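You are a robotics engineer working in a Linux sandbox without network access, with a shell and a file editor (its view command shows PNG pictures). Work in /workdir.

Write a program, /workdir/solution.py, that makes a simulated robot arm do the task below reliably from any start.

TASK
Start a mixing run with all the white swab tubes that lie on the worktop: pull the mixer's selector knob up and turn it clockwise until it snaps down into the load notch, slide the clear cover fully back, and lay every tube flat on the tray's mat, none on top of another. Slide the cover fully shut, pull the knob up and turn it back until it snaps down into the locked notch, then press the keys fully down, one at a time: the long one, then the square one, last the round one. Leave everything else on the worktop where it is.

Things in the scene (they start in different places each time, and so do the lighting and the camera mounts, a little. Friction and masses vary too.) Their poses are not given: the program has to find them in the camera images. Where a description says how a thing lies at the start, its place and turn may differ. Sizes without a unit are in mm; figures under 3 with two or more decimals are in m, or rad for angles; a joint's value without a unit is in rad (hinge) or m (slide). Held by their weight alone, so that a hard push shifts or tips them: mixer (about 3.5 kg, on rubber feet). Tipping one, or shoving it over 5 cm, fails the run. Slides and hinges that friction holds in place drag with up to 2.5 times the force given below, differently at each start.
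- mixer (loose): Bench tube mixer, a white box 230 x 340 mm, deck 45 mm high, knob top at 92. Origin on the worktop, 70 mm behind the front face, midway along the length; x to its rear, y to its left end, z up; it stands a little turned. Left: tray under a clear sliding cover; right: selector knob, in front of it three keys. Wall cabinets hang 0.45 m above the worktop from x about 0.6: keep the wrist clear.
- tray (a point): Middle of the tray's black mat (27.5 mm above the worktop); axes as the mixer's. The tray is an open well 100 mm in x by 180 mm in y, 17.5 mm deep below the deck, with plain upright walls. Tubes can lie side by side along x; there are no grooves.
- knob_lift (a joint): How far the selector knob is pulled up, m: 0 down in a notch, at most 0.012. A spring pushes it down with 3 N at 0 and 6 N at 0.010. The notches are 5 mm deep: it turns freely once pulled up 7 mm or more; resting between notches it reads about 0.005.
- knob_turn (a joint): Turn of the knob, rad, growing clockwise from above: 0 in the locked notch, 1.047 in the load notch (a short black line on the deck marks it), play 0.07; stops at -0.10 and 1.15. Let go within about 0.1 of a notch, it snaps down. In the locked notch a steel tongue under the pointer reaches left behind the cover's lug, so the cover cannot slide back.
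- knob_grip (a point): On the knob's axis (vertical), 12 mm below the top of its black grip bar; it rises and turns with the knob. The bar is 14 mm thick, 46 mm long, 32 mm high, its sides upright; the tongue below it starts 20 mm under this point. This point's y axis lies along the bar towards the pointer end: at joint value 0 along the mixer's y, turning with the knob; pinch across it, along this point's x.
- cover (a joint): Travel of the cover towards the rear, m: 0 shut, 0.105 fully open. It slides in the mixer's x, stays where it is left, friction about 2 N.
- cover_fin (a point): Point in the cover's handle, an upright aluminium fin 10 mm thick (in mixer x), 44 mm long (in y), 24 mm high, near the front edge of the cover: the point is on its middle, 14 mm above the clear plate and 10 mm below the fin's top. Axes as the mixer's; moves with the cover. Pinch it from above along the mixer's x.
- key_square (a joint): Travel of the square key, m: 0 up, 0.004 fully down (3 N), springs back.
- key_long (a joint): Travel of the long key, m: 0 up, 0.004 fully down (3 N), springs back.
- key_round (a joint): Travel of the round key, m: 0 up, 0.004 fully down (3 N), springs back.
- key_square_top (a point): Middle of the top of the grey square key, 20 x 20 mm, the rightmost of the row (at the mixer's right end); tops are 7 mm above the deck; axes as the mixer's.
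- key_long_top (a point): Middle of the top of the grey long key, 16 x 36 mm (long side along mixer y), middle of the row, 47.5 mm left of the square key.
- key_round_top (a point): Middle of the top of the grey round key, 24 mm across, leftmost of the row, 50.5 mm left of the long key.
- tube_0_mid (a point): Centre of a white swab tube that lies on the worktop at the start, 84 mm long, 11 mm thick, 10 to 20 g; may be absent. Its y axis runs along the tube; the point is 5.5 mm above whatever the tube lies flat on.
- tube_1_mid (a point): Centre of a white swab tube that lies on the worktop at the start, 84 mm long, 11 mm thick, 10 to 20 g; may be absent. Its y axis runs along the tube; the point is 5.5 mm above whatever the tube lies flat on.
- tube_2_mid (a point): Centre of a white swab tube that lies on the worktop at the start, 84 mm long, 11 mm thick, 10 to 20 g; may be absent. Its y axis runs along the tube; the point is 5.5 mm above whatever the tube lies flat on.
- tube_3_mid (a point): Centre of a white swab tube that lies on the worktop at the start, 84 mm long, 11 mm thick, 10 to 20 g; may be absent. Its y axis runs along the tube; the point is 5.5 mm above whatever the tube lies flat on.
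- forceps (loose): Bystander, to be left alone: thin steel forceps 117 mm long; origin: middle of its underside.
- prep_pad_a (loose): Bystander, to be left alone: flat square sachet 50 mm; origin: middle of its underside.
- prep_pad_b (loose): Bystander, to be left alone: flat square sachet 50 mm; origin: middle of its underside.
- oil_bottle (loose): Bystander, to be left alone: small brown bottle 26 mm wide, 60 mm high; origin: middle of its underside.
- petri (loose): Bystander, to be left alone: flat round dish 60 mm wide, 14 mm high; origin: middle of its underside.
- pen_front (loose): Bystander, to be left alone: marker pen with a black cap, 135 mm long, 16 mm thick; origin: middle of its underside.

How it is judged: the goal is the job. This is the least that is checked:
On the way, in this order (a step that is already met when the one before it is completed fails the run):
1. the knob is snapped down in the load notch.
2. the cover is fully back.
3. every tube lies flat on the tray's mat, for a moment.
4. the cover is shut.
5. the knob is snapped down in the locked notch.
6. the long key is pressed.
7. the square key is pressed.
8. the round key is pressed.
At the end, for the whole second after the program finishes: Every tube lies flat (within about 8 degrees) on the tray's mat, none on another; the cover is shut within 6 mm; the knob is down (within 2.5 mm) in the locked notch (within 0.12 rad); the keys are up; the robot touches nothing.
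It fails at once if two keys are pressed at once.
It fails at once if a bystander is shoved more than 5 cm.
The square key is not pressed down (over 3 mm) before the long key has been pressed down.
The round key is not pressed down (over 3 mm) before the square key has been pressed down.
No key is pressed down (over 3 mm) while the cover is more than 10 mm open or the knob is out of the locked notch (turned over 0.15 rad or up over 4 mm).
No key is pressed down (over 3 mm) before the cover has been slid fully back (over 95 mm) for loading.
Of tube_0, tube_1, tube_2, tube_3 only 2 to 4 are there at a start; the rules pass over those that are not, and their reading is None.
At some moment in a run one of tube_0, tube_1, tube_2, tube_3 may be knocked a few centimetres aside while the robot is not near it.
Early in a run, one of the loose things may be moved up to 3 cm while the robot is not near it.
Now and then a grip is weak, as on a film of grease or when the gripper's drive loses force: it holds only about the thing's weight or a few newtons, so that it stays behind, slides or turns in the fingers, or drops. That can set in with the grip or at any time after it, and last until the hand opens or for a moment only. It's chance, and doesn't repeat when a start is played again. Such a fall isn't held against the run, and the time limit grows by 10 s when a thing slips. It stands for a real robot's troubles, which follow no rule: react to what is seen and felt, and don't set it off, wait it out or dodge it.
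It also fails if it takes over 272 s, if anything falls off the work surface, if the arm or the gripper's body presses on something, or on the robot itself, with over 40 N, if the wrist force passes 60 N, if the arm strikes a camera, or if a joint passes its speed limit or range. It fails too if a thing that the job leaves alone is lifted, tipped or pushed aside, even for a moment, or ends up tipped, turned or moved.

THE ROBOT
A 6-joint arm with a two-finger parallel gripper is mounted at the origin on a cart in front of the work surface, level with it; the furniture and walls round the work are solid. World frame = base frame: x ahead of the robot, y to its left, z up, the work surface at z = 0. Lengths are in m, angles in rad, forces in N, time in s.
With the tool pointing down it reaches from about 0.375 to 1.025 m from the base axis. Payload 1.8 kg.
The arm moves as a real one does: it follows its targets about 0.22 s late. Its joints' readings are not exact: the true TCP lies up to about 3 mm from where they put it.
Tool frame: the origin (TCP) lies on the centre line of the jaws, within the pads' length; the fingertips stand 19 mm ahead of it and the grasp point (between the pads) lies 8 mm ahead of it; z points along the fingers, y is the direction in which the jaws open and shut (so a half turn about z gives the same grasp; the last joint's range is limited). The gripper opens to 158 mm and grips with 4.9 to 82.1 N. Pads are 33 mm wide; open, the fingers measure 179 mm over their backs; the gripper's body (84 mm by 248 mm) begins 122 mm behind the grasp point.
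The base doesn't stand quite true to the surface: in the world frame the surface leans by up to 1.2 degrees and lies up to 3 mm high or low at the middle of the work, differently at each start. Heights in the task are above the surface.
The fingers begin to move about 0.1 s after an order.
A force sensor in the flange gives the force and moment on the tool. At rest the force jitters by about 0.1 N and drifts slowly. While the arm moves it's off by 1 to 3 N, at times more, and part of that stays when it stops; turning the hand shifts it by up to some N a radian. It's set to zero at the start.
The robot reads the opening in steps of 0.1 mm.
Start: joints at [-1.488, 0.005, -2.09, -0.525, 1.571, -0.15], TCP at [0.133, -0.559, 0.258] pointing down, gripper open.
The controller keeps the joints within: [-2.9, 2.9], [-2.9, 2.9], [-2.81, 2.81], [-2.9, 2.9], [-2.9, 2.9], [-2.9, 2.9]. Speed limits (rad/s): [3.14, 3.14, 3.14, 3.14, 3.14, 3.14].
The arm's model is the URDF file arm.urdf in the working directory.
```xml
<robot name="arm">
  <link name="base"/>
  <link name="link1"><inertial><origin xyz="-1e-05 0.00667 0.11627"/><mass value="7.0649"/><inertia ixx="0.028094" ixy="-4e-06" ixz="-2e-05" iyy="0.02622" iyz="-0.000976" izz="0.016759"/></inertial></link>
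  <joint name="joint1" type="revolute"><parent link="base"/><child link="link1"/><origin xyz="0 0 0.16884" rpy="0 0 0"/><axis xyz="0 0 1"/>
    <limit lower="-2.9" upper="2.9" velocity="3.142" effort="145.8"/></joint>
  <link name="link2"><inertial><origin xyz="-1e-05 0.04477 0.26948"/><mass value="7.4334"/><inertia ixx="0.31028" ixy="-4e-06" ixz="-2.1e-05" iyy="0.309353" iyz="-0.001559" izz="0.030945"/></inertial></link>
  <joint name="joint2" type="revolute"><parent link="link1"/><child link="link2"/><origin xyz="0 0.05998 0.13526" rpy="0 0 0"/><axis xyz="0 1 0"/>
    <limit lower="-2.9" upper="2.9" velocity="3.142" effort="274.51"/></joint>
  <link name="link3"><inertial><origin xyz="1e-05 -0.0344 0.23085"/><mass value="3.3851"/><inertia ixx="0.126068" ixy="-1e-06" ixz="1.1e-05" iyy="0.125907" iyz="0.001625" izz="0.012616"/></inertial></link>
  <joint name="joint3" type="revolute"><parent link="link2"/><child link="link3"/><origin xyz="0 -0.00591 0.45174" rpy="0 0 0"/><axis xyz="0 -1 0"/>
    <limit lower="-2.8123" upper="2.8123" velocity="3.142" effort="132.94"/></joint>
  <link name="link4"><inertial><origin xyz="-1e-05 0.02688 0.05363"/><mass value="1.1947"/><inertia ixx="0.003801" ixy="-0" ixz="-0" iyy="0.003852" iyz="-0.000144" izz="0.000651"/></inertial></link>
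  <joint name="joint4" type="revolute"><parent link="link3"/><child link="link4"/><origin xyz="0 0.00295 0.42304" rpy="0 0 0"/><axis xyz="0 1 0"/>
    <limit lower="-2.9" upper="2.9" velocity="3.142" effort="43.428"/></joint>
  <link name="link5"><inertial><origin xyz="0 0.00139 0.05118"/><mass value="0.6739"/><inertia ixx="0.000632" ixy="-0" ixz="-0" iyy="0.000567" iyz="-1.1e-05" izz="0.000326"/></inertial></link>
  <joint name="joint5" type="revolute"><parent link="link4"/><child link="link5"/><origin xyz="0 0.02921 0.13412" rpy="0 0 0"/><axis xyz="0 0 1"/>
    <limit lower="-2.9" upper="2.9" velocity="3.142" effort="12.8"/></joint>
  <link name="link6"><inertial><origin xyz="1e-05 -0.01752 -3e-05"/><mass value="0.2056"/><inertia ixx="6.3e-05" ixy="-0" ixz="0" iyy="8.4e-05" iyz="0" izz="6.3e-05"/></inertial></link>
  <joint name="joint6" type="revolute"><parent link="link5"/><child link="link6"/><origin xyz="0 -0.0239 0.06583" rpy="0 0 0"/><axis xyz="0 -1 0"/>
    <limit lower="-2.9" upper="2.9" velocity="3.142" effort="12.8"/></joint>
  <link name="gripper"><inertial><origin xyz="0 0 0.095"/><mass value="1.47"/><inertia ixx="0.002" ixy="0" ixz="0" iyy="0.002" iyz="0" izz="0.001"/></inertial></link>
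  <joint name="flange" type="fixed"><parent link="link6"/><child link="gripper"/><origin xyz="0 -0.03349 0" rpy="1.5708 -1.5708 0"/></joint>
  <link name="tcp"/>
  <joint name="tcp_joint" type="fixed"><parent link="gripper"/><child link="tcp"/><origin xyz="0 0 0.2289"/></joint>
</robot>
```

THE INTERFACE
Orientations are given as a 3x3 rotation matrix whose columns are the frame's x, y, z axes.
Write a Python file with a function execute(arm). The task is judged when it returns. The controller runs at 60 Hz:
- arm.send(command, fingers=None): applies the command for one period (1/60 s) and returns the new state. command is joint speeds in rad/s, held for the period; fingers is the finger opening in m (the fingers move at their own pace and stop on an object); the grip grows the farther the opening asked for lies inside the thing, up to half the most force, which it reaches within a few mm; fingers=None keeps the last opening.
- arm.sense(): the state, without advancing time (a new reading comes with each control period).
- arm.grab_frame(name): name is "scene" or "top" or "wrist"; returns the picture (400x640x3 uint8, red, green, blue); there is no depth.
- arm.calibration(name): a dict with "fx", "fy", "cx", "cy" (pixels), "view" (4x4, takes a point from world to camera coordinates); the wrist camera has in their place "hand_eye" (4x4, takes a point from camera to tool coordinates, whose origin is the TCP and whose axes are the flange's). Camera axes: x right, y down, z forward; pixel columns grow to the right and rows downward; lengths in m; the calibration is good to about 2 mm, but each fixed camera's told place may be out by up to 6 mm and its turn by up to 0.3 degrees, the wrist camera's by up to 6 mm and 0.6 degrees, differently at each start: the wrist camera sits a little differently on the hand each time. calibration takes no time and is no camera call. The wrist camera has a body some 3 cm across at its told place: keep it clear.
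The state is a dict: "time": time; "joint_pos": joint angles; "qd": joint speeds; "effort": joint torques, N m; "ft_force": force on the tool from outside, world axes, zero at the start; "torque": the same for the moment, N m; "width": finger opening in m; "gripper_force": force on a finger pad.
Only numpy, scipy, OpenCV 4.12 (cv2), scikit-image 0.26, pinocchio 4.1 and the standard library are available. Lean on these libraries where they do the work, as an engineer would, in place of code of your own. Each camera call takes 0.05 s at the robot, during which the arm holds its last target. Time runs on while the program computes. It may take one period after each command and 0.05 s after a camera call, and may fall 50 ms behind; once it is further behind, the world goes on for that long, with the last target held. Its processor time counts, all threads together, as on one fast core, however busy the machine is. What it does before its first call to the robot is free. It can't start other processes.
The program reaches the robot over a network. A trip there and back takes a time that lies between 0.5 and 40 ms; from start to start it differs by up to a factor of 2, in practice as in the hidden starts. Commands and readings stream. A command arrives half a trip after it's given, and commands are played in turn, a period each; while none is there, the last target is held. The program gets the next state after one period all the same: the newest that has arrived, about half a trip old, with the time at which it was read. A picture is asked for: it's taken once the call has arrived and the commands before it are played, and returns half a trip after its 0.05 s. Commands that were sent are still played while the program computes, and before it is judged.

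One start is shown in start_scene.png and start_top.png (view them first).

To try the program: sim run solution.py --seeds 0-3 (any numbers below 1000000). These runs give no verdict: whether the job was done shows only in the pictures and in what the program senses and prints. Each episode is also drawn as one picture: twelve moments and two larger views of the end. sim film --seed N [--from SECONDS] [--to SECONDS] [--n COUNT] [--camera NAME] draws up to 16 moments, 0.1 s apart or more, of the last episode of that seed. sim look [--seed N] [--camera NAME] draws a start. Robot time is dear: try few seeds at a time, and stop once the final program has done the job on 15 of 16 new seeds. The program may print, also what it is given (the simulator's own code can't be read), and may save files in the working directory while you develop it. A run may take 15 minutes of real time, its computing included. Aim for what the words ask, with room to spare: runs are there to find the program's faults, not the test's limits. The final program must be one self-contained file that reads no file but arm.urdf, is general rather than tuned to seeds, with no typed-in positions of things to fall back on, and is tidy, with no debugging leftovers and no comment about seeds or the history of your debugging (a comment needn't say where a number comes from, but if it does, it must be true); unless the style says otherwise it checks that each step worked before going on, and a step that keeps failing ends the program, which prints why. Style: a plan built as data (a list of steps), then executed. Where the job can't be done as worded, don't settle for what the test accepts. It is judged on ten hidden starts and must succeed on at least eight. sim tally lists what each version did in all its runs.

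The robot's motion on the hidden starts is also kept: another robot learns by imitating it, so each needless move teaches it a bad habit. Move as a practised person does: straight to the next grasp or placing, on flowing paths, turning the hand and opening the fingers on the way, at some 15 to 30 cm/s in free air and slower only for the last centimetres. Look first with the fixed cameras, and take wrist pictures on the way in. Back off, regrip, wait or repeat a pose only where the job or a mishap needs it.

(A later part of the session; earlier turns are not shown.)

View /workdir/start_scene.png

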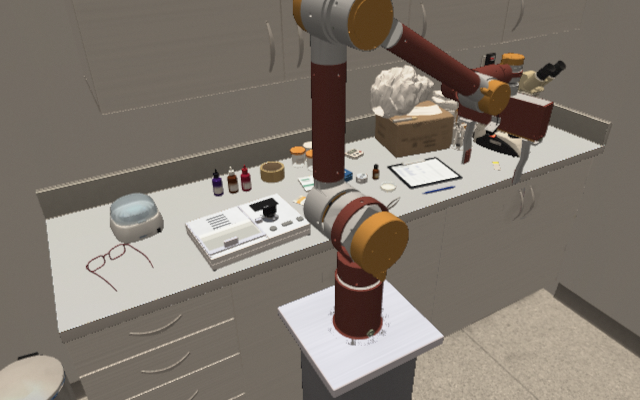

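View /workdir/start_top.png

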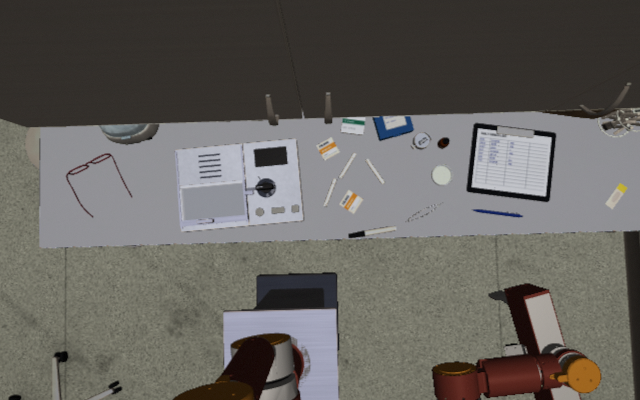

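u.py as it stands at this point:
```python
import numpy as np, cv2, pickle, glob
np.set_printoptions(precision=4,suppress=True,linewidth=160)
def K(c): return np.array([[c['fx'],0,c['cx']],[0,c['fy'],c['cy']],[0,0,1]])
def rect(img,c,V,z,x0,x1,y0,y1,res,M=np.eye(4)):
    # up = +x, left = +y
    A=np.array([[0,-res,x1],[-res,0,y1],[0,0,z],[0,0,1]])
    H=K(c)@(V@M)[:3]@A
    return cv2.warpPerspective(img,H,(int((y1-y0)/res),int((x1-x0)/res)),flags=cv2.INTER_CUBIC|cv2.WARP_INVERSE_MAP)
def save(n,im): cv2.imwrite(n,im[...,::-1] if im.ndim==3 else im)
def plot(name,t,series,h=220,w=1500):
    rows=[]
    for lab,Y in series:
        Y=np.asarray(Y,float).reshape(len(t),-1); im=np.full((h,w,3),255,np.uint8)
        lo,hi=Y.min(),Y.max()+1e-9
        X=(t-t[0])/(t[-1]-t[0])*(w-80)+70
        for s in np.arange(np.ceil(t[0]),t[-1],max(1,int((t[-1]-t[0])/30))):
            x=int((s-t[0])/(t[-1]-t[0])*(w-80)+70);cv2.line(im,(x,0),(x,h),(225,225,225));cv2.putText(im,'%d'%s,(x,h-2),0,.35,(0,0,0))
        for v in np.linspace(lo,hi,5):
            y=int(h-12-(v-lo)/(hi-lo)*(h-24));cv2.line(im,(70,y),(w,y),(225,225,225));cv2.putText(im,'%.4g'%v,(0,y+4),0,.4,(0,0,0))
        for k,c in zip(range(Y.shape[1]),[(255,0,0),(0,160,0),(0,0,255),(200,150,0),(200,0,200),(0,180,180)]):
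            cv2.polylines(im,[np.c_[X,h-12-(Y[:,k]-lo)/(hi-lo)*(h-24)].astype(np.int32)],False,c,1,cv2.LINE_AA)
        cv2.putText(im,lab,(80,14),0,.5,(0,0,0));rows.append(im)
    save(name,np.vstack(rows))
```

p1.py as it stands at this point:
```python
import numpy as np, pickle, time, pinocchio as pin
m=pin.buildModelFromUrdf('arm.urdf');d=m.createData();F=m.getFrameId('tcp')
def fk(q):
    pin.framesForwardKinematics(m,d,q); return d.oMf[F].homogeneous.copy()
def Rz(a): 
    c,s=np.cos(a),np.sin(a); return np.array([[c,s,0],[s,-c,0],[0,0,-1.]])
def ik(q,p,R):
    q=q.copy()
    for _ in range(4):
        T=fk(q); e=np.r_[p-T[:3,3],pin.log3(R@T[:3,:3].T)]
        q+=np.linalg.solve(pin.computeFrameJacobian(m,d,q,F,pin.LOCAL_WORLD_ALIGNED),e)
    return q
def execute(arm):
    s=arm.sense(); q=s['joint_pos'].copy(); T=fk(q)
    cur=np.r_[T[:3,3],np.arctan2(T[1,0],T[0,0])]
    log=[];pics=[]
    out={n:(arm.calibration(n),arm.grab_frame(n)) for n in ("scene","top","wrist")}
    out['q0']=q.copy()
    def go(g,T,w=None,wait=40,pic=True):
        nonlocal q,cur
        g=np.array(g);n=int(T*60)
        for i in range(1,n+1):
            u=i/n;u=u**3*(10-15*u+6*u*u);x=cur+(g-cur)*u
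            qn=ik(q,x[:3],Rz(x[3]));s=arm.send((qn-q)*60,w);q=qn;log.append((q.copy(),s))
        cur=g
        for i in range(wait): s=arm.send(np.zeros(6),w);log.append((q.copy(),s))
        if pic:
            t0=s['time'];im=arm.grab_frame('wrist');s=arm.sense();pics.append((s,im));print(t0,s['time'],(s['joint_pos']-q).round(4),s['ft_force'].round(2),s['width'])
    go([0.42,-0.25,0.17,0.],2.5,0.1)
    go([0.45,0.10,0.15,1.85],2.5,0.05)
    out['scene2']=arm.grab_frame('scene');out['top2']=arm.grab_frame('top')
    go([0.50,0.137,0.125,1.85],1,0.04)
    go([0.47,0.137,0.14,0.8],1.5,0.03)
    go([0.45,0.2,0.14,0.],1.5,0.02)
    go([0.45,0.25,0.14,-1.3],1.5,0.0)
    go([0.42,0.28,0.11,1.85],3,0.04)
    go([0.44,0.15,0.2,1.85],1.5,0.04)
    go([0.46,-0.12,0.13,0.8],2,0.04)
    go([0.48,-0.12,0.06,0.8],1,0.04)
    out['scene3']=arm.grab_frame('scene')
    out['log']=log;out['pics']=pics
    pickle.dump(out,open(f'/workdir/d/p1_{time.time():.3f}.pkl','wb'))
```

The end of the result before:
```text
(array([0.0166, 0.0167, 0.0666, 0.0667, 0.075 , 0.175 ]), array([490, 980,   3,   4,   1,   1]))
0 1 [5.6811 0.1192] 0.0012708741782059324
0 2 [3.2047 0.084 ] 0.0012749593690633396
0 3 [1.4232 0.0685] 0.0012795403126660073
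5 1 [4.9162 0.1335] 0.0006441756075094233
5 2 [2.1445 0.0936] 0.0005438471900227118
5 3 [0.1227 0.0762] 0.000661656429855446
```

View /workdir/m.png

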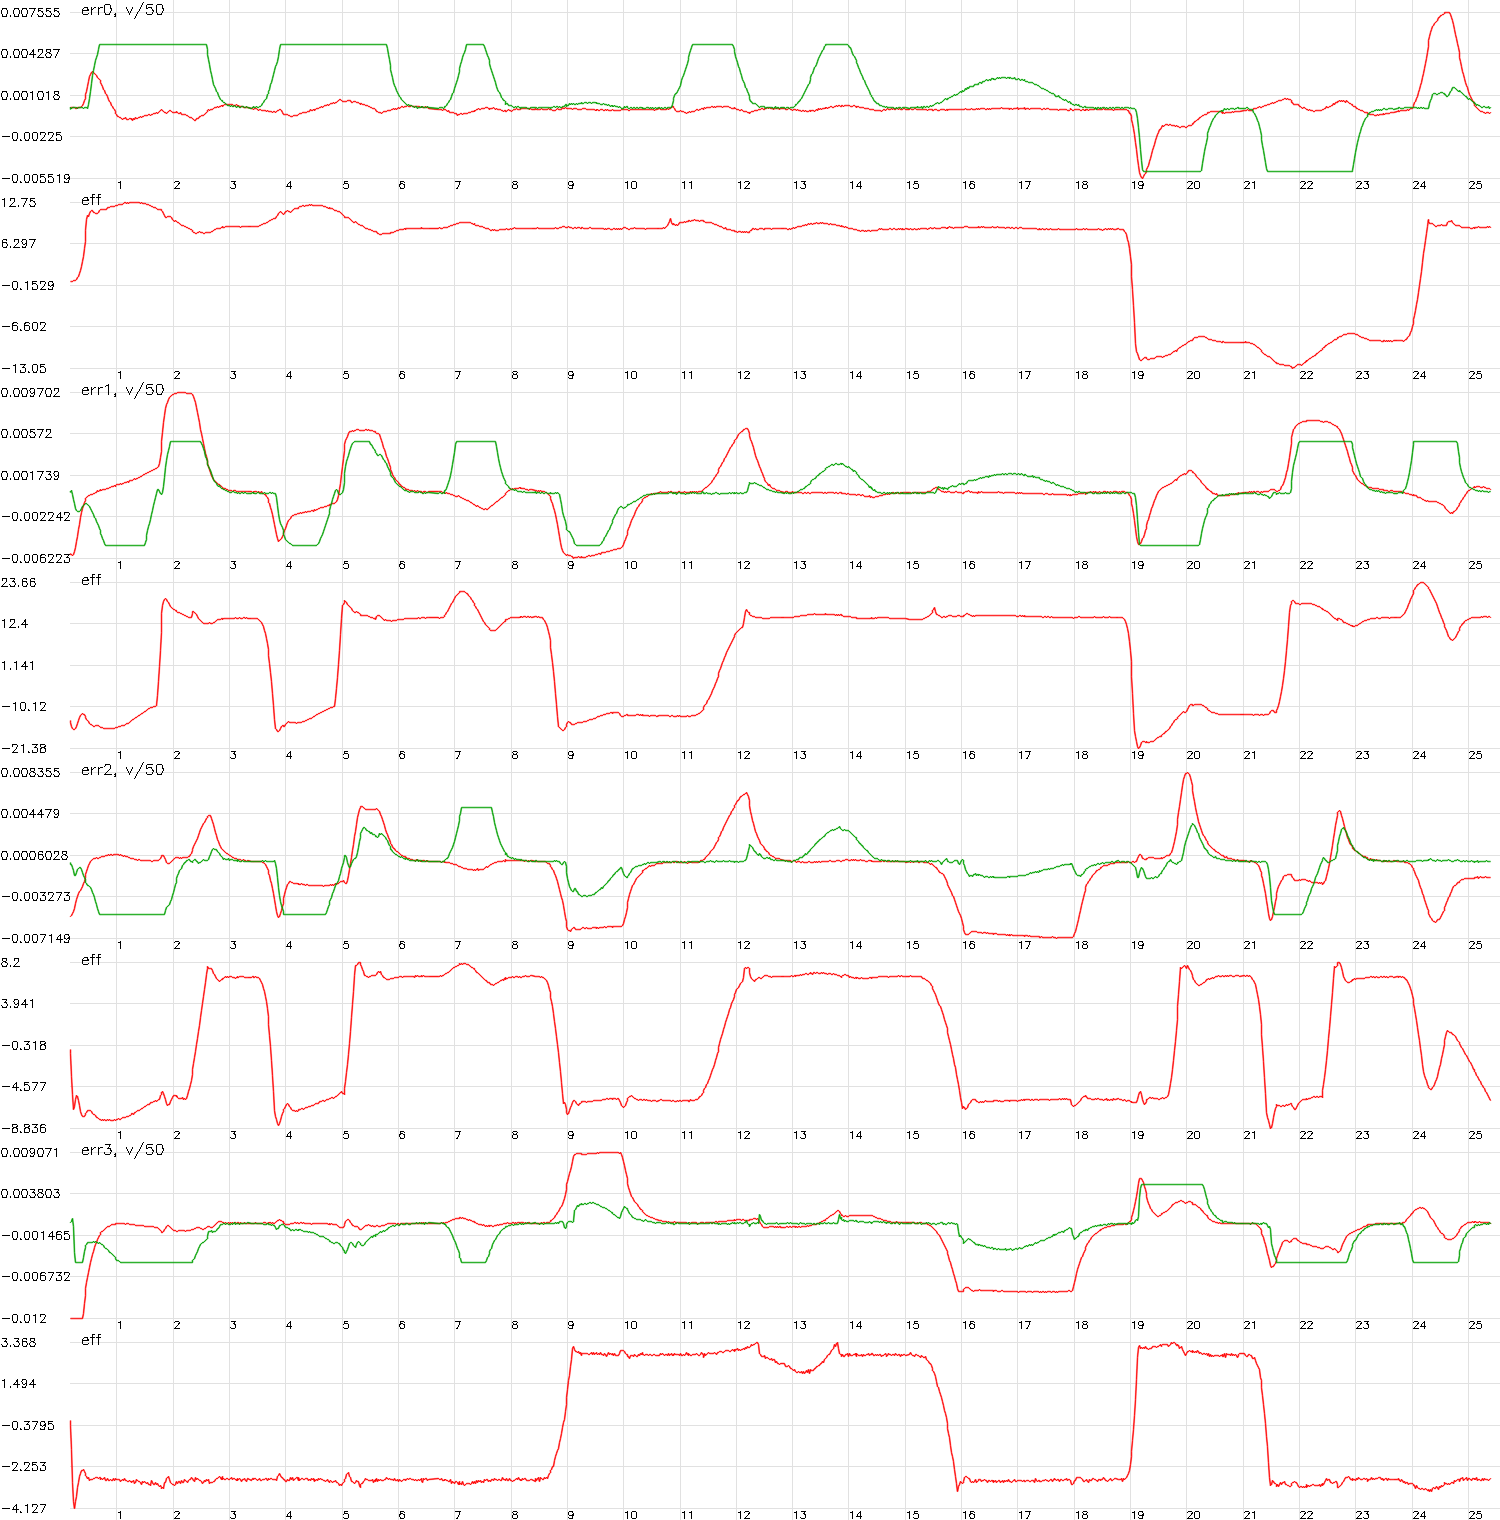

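```bash
cd /workdir; python - <<'E'
s=open('p1.py').read()
s=s[:s.index("    go([0.42,-0.25")]+'''    for i in range(50): s=arm.send(np.zeros(6));log.append((q.copy(),s))
    print(out['q0'].round(4),s['joint_pos'].round(4),s['effort'].round(1))
    q=s['joint_pos'].copy(); T=fk(q);cur=np.r_[T[:3,3],np.arctan2(T[1,0],T[0,0])]
    go([0.44,0.12,0.16,1.6],3.5,0.04)
    go([0.48,0.12,0.13,1.6],0.8,0.03,wait=30)
    go([0.48,0.12,0.14,1.6],0.6,wait=10,pic=False)
    go([0.48,0.12,0.14,0.55],1.2,wait=10)
    go([0.48,0.12,0.13,0.55],0.6,wait=20,pic=False)
    go([0.42,0.25,0.13,-0.3],1.5,0.02)
    go([0.40,0.25,0.12,-1.5],1.5,0.05,wait=30)
    go([0.50,0.25,0.12,-1.5],1.5,0.012,wait=30)
    out['log']=log;out['pics']=pics
    pickle.dump(out,open(f'/workdir/d/p2_{time.time():.3f}.pkl','wb'))
'''
open('p2.py','w').write(s)
E
time sim run p2.py --seeds 2-4; python - <<'E'
from u import *
from p1 import fk
from scipy.signal import lfilter
def filt(x,dl,tau,n):
    i=np.arange(len(x));y=np.interp(i-dl,i,x)
    a=np.exp(-1/60/tau)
    for _ in range(n): y=lfilter([1-a],[1,-a],y-x[0])+x[0]
    return y
rows=[]
for f in sorted(glob.glob('d/p2*')):
    d=pickle.load(open(f,'rb'));print(d['wrist'][0])
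    L=d['log'][50:];t=np.array([s['time'] for q,s in L]);Q=np.array([q for q,s in L]);M=np.array([s['joint_pos'] for q,s in L])
    QF=np.array([filt(Q[:,j],5.3,.125,1) for j in range(6)]).T
    P=np.array([fk(q)[:3,3] for q in QF]);PM=np.array([fk(q)[:3,3] for q in M])
    rows.append(('perr',(PM-P)*1000))
plot('m.png',t,rows+[('p',PM),('e',QF-M)])
E
```

View /workdir/m.png

```text
seed 2: ran (17.29 s)
  peaks (forces smoothed over 0.04 s; joint_speed as a share of its limit): {'wrist_N': 1.48, 'joint_speed': 0.48}
  printed:
    [-1.4873  0.0056 -2.0998 -0.5187  1.5709 -0.1505] [-1.4874  0.0057 -2.1    -0.5186  1.5708 -0.1505] [ -0.2 -38.   23.7  -5.3  -0.   -0. ]
    5.15 5.2083 [-0.0001 -0.0002  0.0097 -0.0064  0.0002 -0.    ] [-3.6   1.71  0.3 ] 0.040063999999999995
    6.5083 6.5583 [ 0.0001 -0.0009  0.0096 -0.0063 -0.0003  0.    ] [-3.86  2.   -0.47] 0.029952
    8.6917 8.7417 [-0.0002 -0.0001  0.0096 -0.0066 -0.0003 -0.0136] [-1.34  2.96 -1.32] 0.029952
    11.8417 11.8917 [-0.      0.0015  0.0094 -0.0068  0.0001 -0.    ] [-0.02  1.38 -0.58] 0.019968
    13.8917 13.9417 [-0.0001 -0.0004  0.0103 -0.0062  0.     -0.0003] [ 0.88 -0.2  -0.61] 0.050047999999999995
    15.9417 15.9917 [ 0.0001 -0.0004  0.0094 -0.0064  0.      0.    ] [-1.18 -0.07  0.12] 0.012032
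seed 3: ran (17.29 s)
  peaks (forces smoothed over 0.04 s; joint_speed as a share of its limit): {'wrist_N': 1.47, 'joint_speed': 0.48}
  printed:
    [-1.4872  0.0056 -2.0998 -0.5187  1.5712 -0.1505] [-1.4873  0.0056 -2.0999 -0.5186  1.571  -0.1505] [ -0.5 -38.3  23.6  -5.4  -0.   -0. ]
    5.15 5.2 [-0.0003 -0.0002  0.0095 -0.0064 -0.0003 -0.    ] [-3.35 -2.58 -1.01] 0.039936
    6.5 6.5583 [-0.0001 -0.0008  0.0095 -0.0063 -0.0003 -0.    ] [-3.22 -2.15 -0.25] 0.029952
    8.6917 8.7417 [-0.0003 -0.      0.0095 -0.0065 -0.0003 -0.0136] [-3.09  0.04 -1.5 ] 0.029952
    11.8417 11.8917 [-0.0002  0.0016  0.0093 -0.0067 -0.0005 -0.0001] [-2.23  0.09 -1.61] 0.019968
    13.8917 13.9417 [-0.0003 -0.0003  0.0102 -0.0062 -0.0001 -0.0004] [ 0.06 -0.17 -0.58] 0.050047999999999995
    15.9417 15.9917 [-0.0001 -0.0003  0.0094 -0.0063 -0.0001  0.    ] [ 0.1  -0.48 -0.97] 0.012032
seed 4: ran (17.34 s, 0.05 s of it while the program computed)
  peaks (forces smoothed over 0.04 s; joint_speed as a share of its limit): {'wrist_N': 1.22, 'joint_speed': 0.48}
  printed:
    [-1.4876  0.0055 -2.0905 -0.5183  1.5707 -0.1505] [-1.4876  0.0055 -2.0903 -0.5184  1.5707 -0.1505] [  0.4 -38.2  31.   -5.4  -0.1  -0.1]
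    5.15 5.2083 [ 0.0001 -0.     -0.     -0.0067  0.0001  0.    ] [8.13 4.4  0.12] 0.040063999999999995
    6.5083 6.5583 [ 0.0003 -0.0006 -0.0001 -0.0065 -0.     -0.    ] [7.62 4.23 0.77] 0.029952
    8.6917 8.7417 [ 0.      0.0001 -0.0001 -0.0068  0.0001 -0.0136] [ 7.65 -0.33 -0.93] 0.029952
    11.8417 11.8917 [ 0.0001  0.0016 -0.0003 -0.007  -0.     -0.    ] [ 4.71 -1.86 -0.18] 0.019968
    13.8917 13.9417 [ 0.0001 -0.0002  0.0006 -0.0065 -0.     -0.0004] [0.69 0.99 0.24] 0.050047999999999995
    15.9417 15.9917 [ 0.0002 -0.0002 -0.0002 -0.0067  0.0003  0.    ] [-0.55  0.92  0.1 ] 0.012032
seed 2 drawn, picture: /workdir/pics/film_5_2.png
seed 3 drawn, picture: /workdir/pics/film_5_3.png
seed 4 drawn, picture: /workdir/pics/film_5_4.png
3 run
{'fx': 327.307143869024, 'fy': 327.307143869024, 'cx': 322.8825446964026, 'cy': 200.0887873439082, 'hand_eye': array([[ 0.0009, -0.9768, -0.2144,  0.0745],
       [ 1.    ,  0.0008,  0.0007,  0.0241],
       [-0.0005, -0.2144,  0.9768, -0.207 ],
       [ 0.    ,  0.    ,  0.    ,  1.    ]])}
{'fx': 327.307143869024, 'fy': 327.307143869024, 'cx': 322.8825446964026, 'cy': 200.0887873439082, 'hand_eye': array([[ 0.0009, -0.9768, -0.2144,  0.0745],
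       [ 1.    ,  0.0008,  0.0007,  0.0241],
       [-0.0005, -0.2144,  0.9768, -0.207 ],
       [ 0.    ,  0.    ,  0.    ,  1.    ]])}
{'fx': 327.307143869024, 'fy': 327.307143869024, 'cx': 322.8825446964026, 'cy': 200.0887873439082, 'hand_eye': array([[ 0.0009, -0.9768, -0.2144,  0.0745],
       [ 1.    ,  0.0008,  0.0007,  0.0241],
       [-0.0005, -0.2144,  0.9768, -0.207 ],
       [ 0.    ,  0.    ,  0.    ,  1.    ]])}

real	0m45.679s
user	0m0.029s
sys	0m0.011s
```

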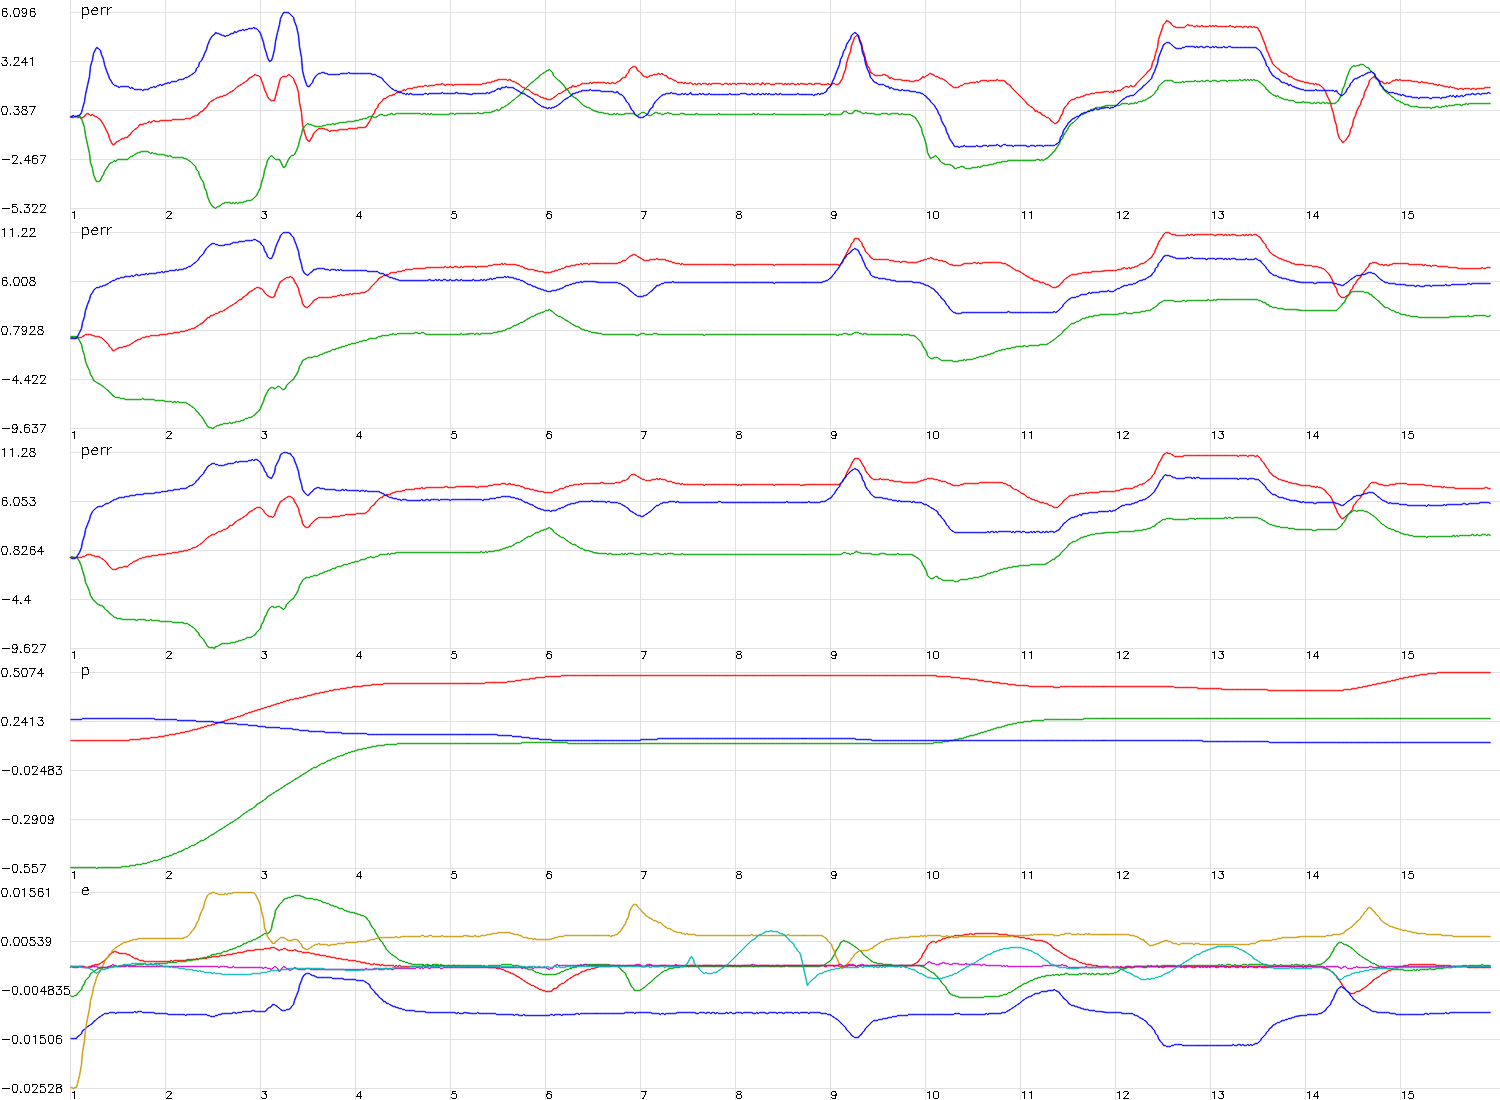

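```bash
cd /workdir; python - <<'E'
from u import *
from p1 import fk
d=pickle.load(open(sorted(glob.glob('d/p1*'))[-1],'rb'));c=d['wrist'][0]
def Mx(x,y,a):
    M=np.eye(4);M[:2,:2]=[[np.cos(a),-np.sin(a)],[np.sin(a),np.cos(a)]];M[:2,3]=x,y;return M
s,im=d['pics'][4];V=np.linalg.inv(fk(s['joint_pos'])@c['hand_eye'])
r=rect(im,c,V,0.045,-0.1,0.18,-0.2,0.2,0.00025,Mx(0.47,0.22,0.27))
save('m.png',r)
rows=[]
for f in sorted(glob.glob('d/p2*')):
    e=pickle.load(open(f,'rb'))
    rows.append(np.hstack([cv2.resize(np.clip(im[200:345,a:b]*1.8,0,255).astype(np.uint8),None,fx=3.5,fy=3.5,interpolation=cv2.INTER_CUBIC) for im,a,b in ((e['wrist'][1],110,200),(e['wrist'][1],380,470),(e['pics'][0][1],190,370),(e['pics'][5][1],220,350))]))
save('m2.png',np.vstack(rows))
E
```

View /workdir/m.png

View /workdir/m2.png

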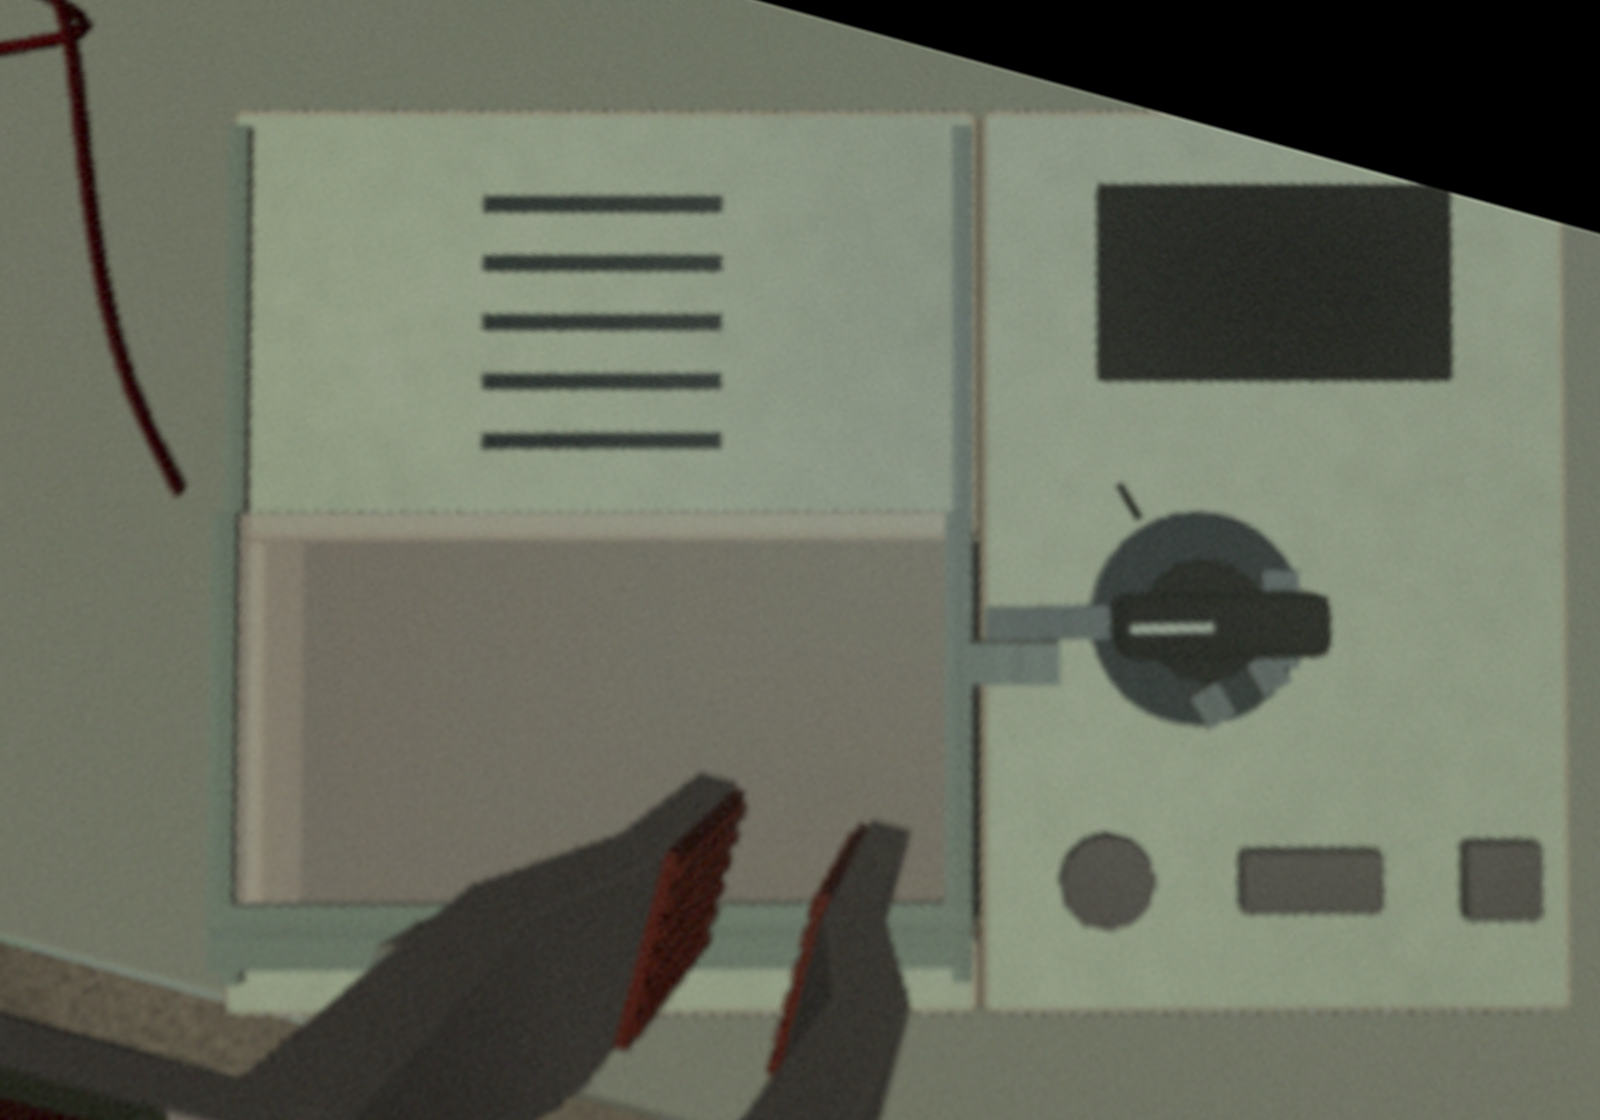

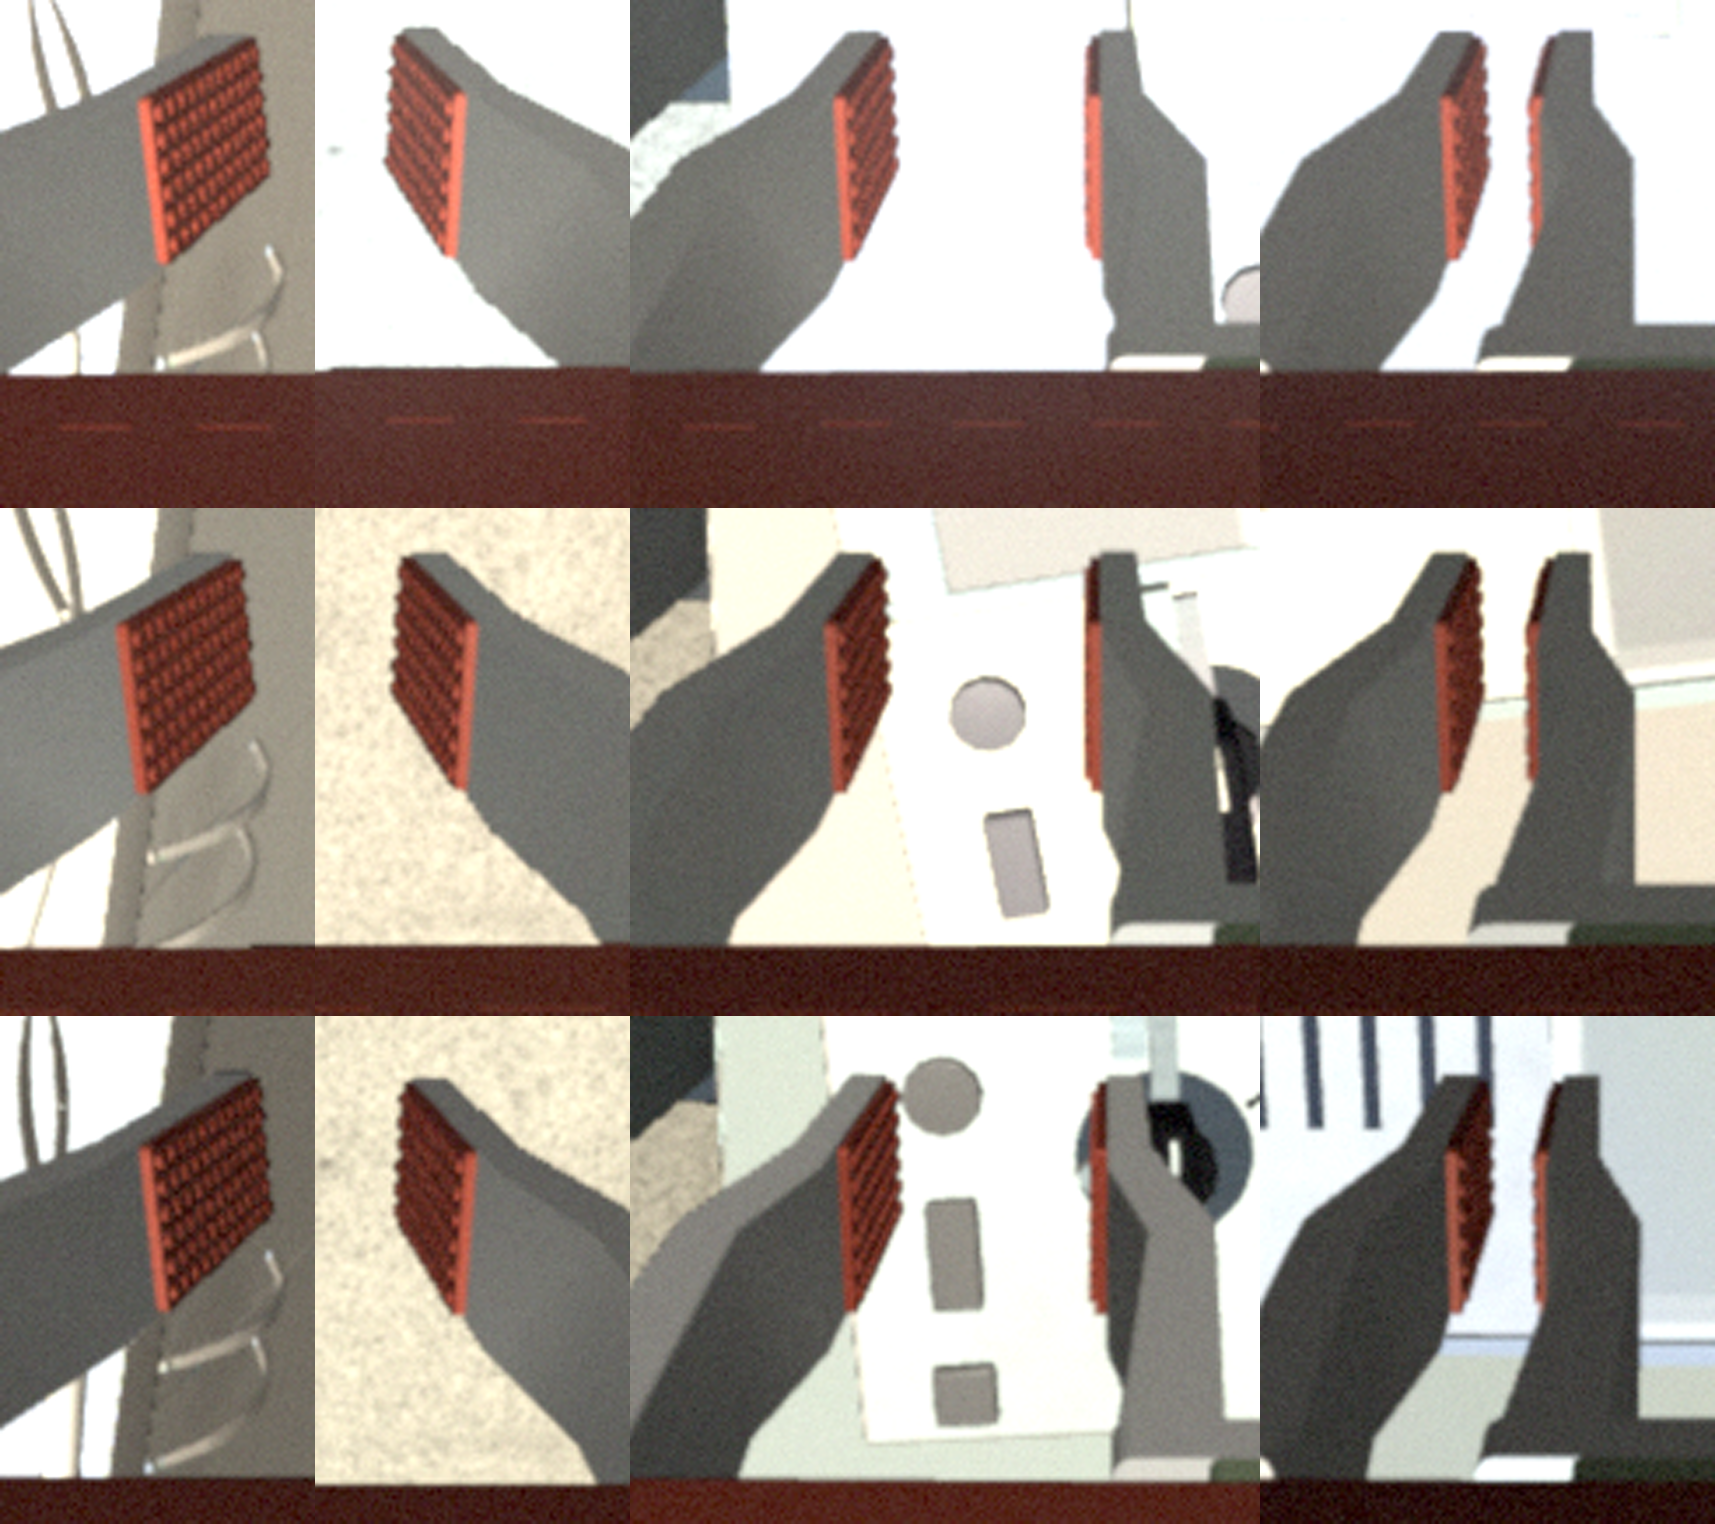

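```bash
cd /workdir; mkdir -p looks; for s in $(seq 10 33); do for c in top wrist; do f=$(sim look --seed $s --camera $c | sed 's/picture: //'); mv $f looks/${c}_$s.png; done; done
python - <<'E'
from u import *
ims=[cv2.imread(f'looks/top_{i}.png')[100:265,90:540] for i in range(10,34)]
cv2.imwrite('m.png',np.vstack([np.hstack(ims[i:i+4]) for i in range(0,24,4)]))
d=pickle.load(open(sorted(glob.glob('d/p1*'))[-1],'rb'))
save('m2.png',np.hstack([cv2.resize(d['scene2'][40:240,150:370],None,fx=4,fy=4,interpolation=cv2.INTER_CUBIC),cv2.resize(d['top2'][70:270,130:350],None,fx=4,fy=4,interpolation=cv2.INTER_CUBIC)]))
E
```

View /workdir/m.png

View /workdir/m2.png

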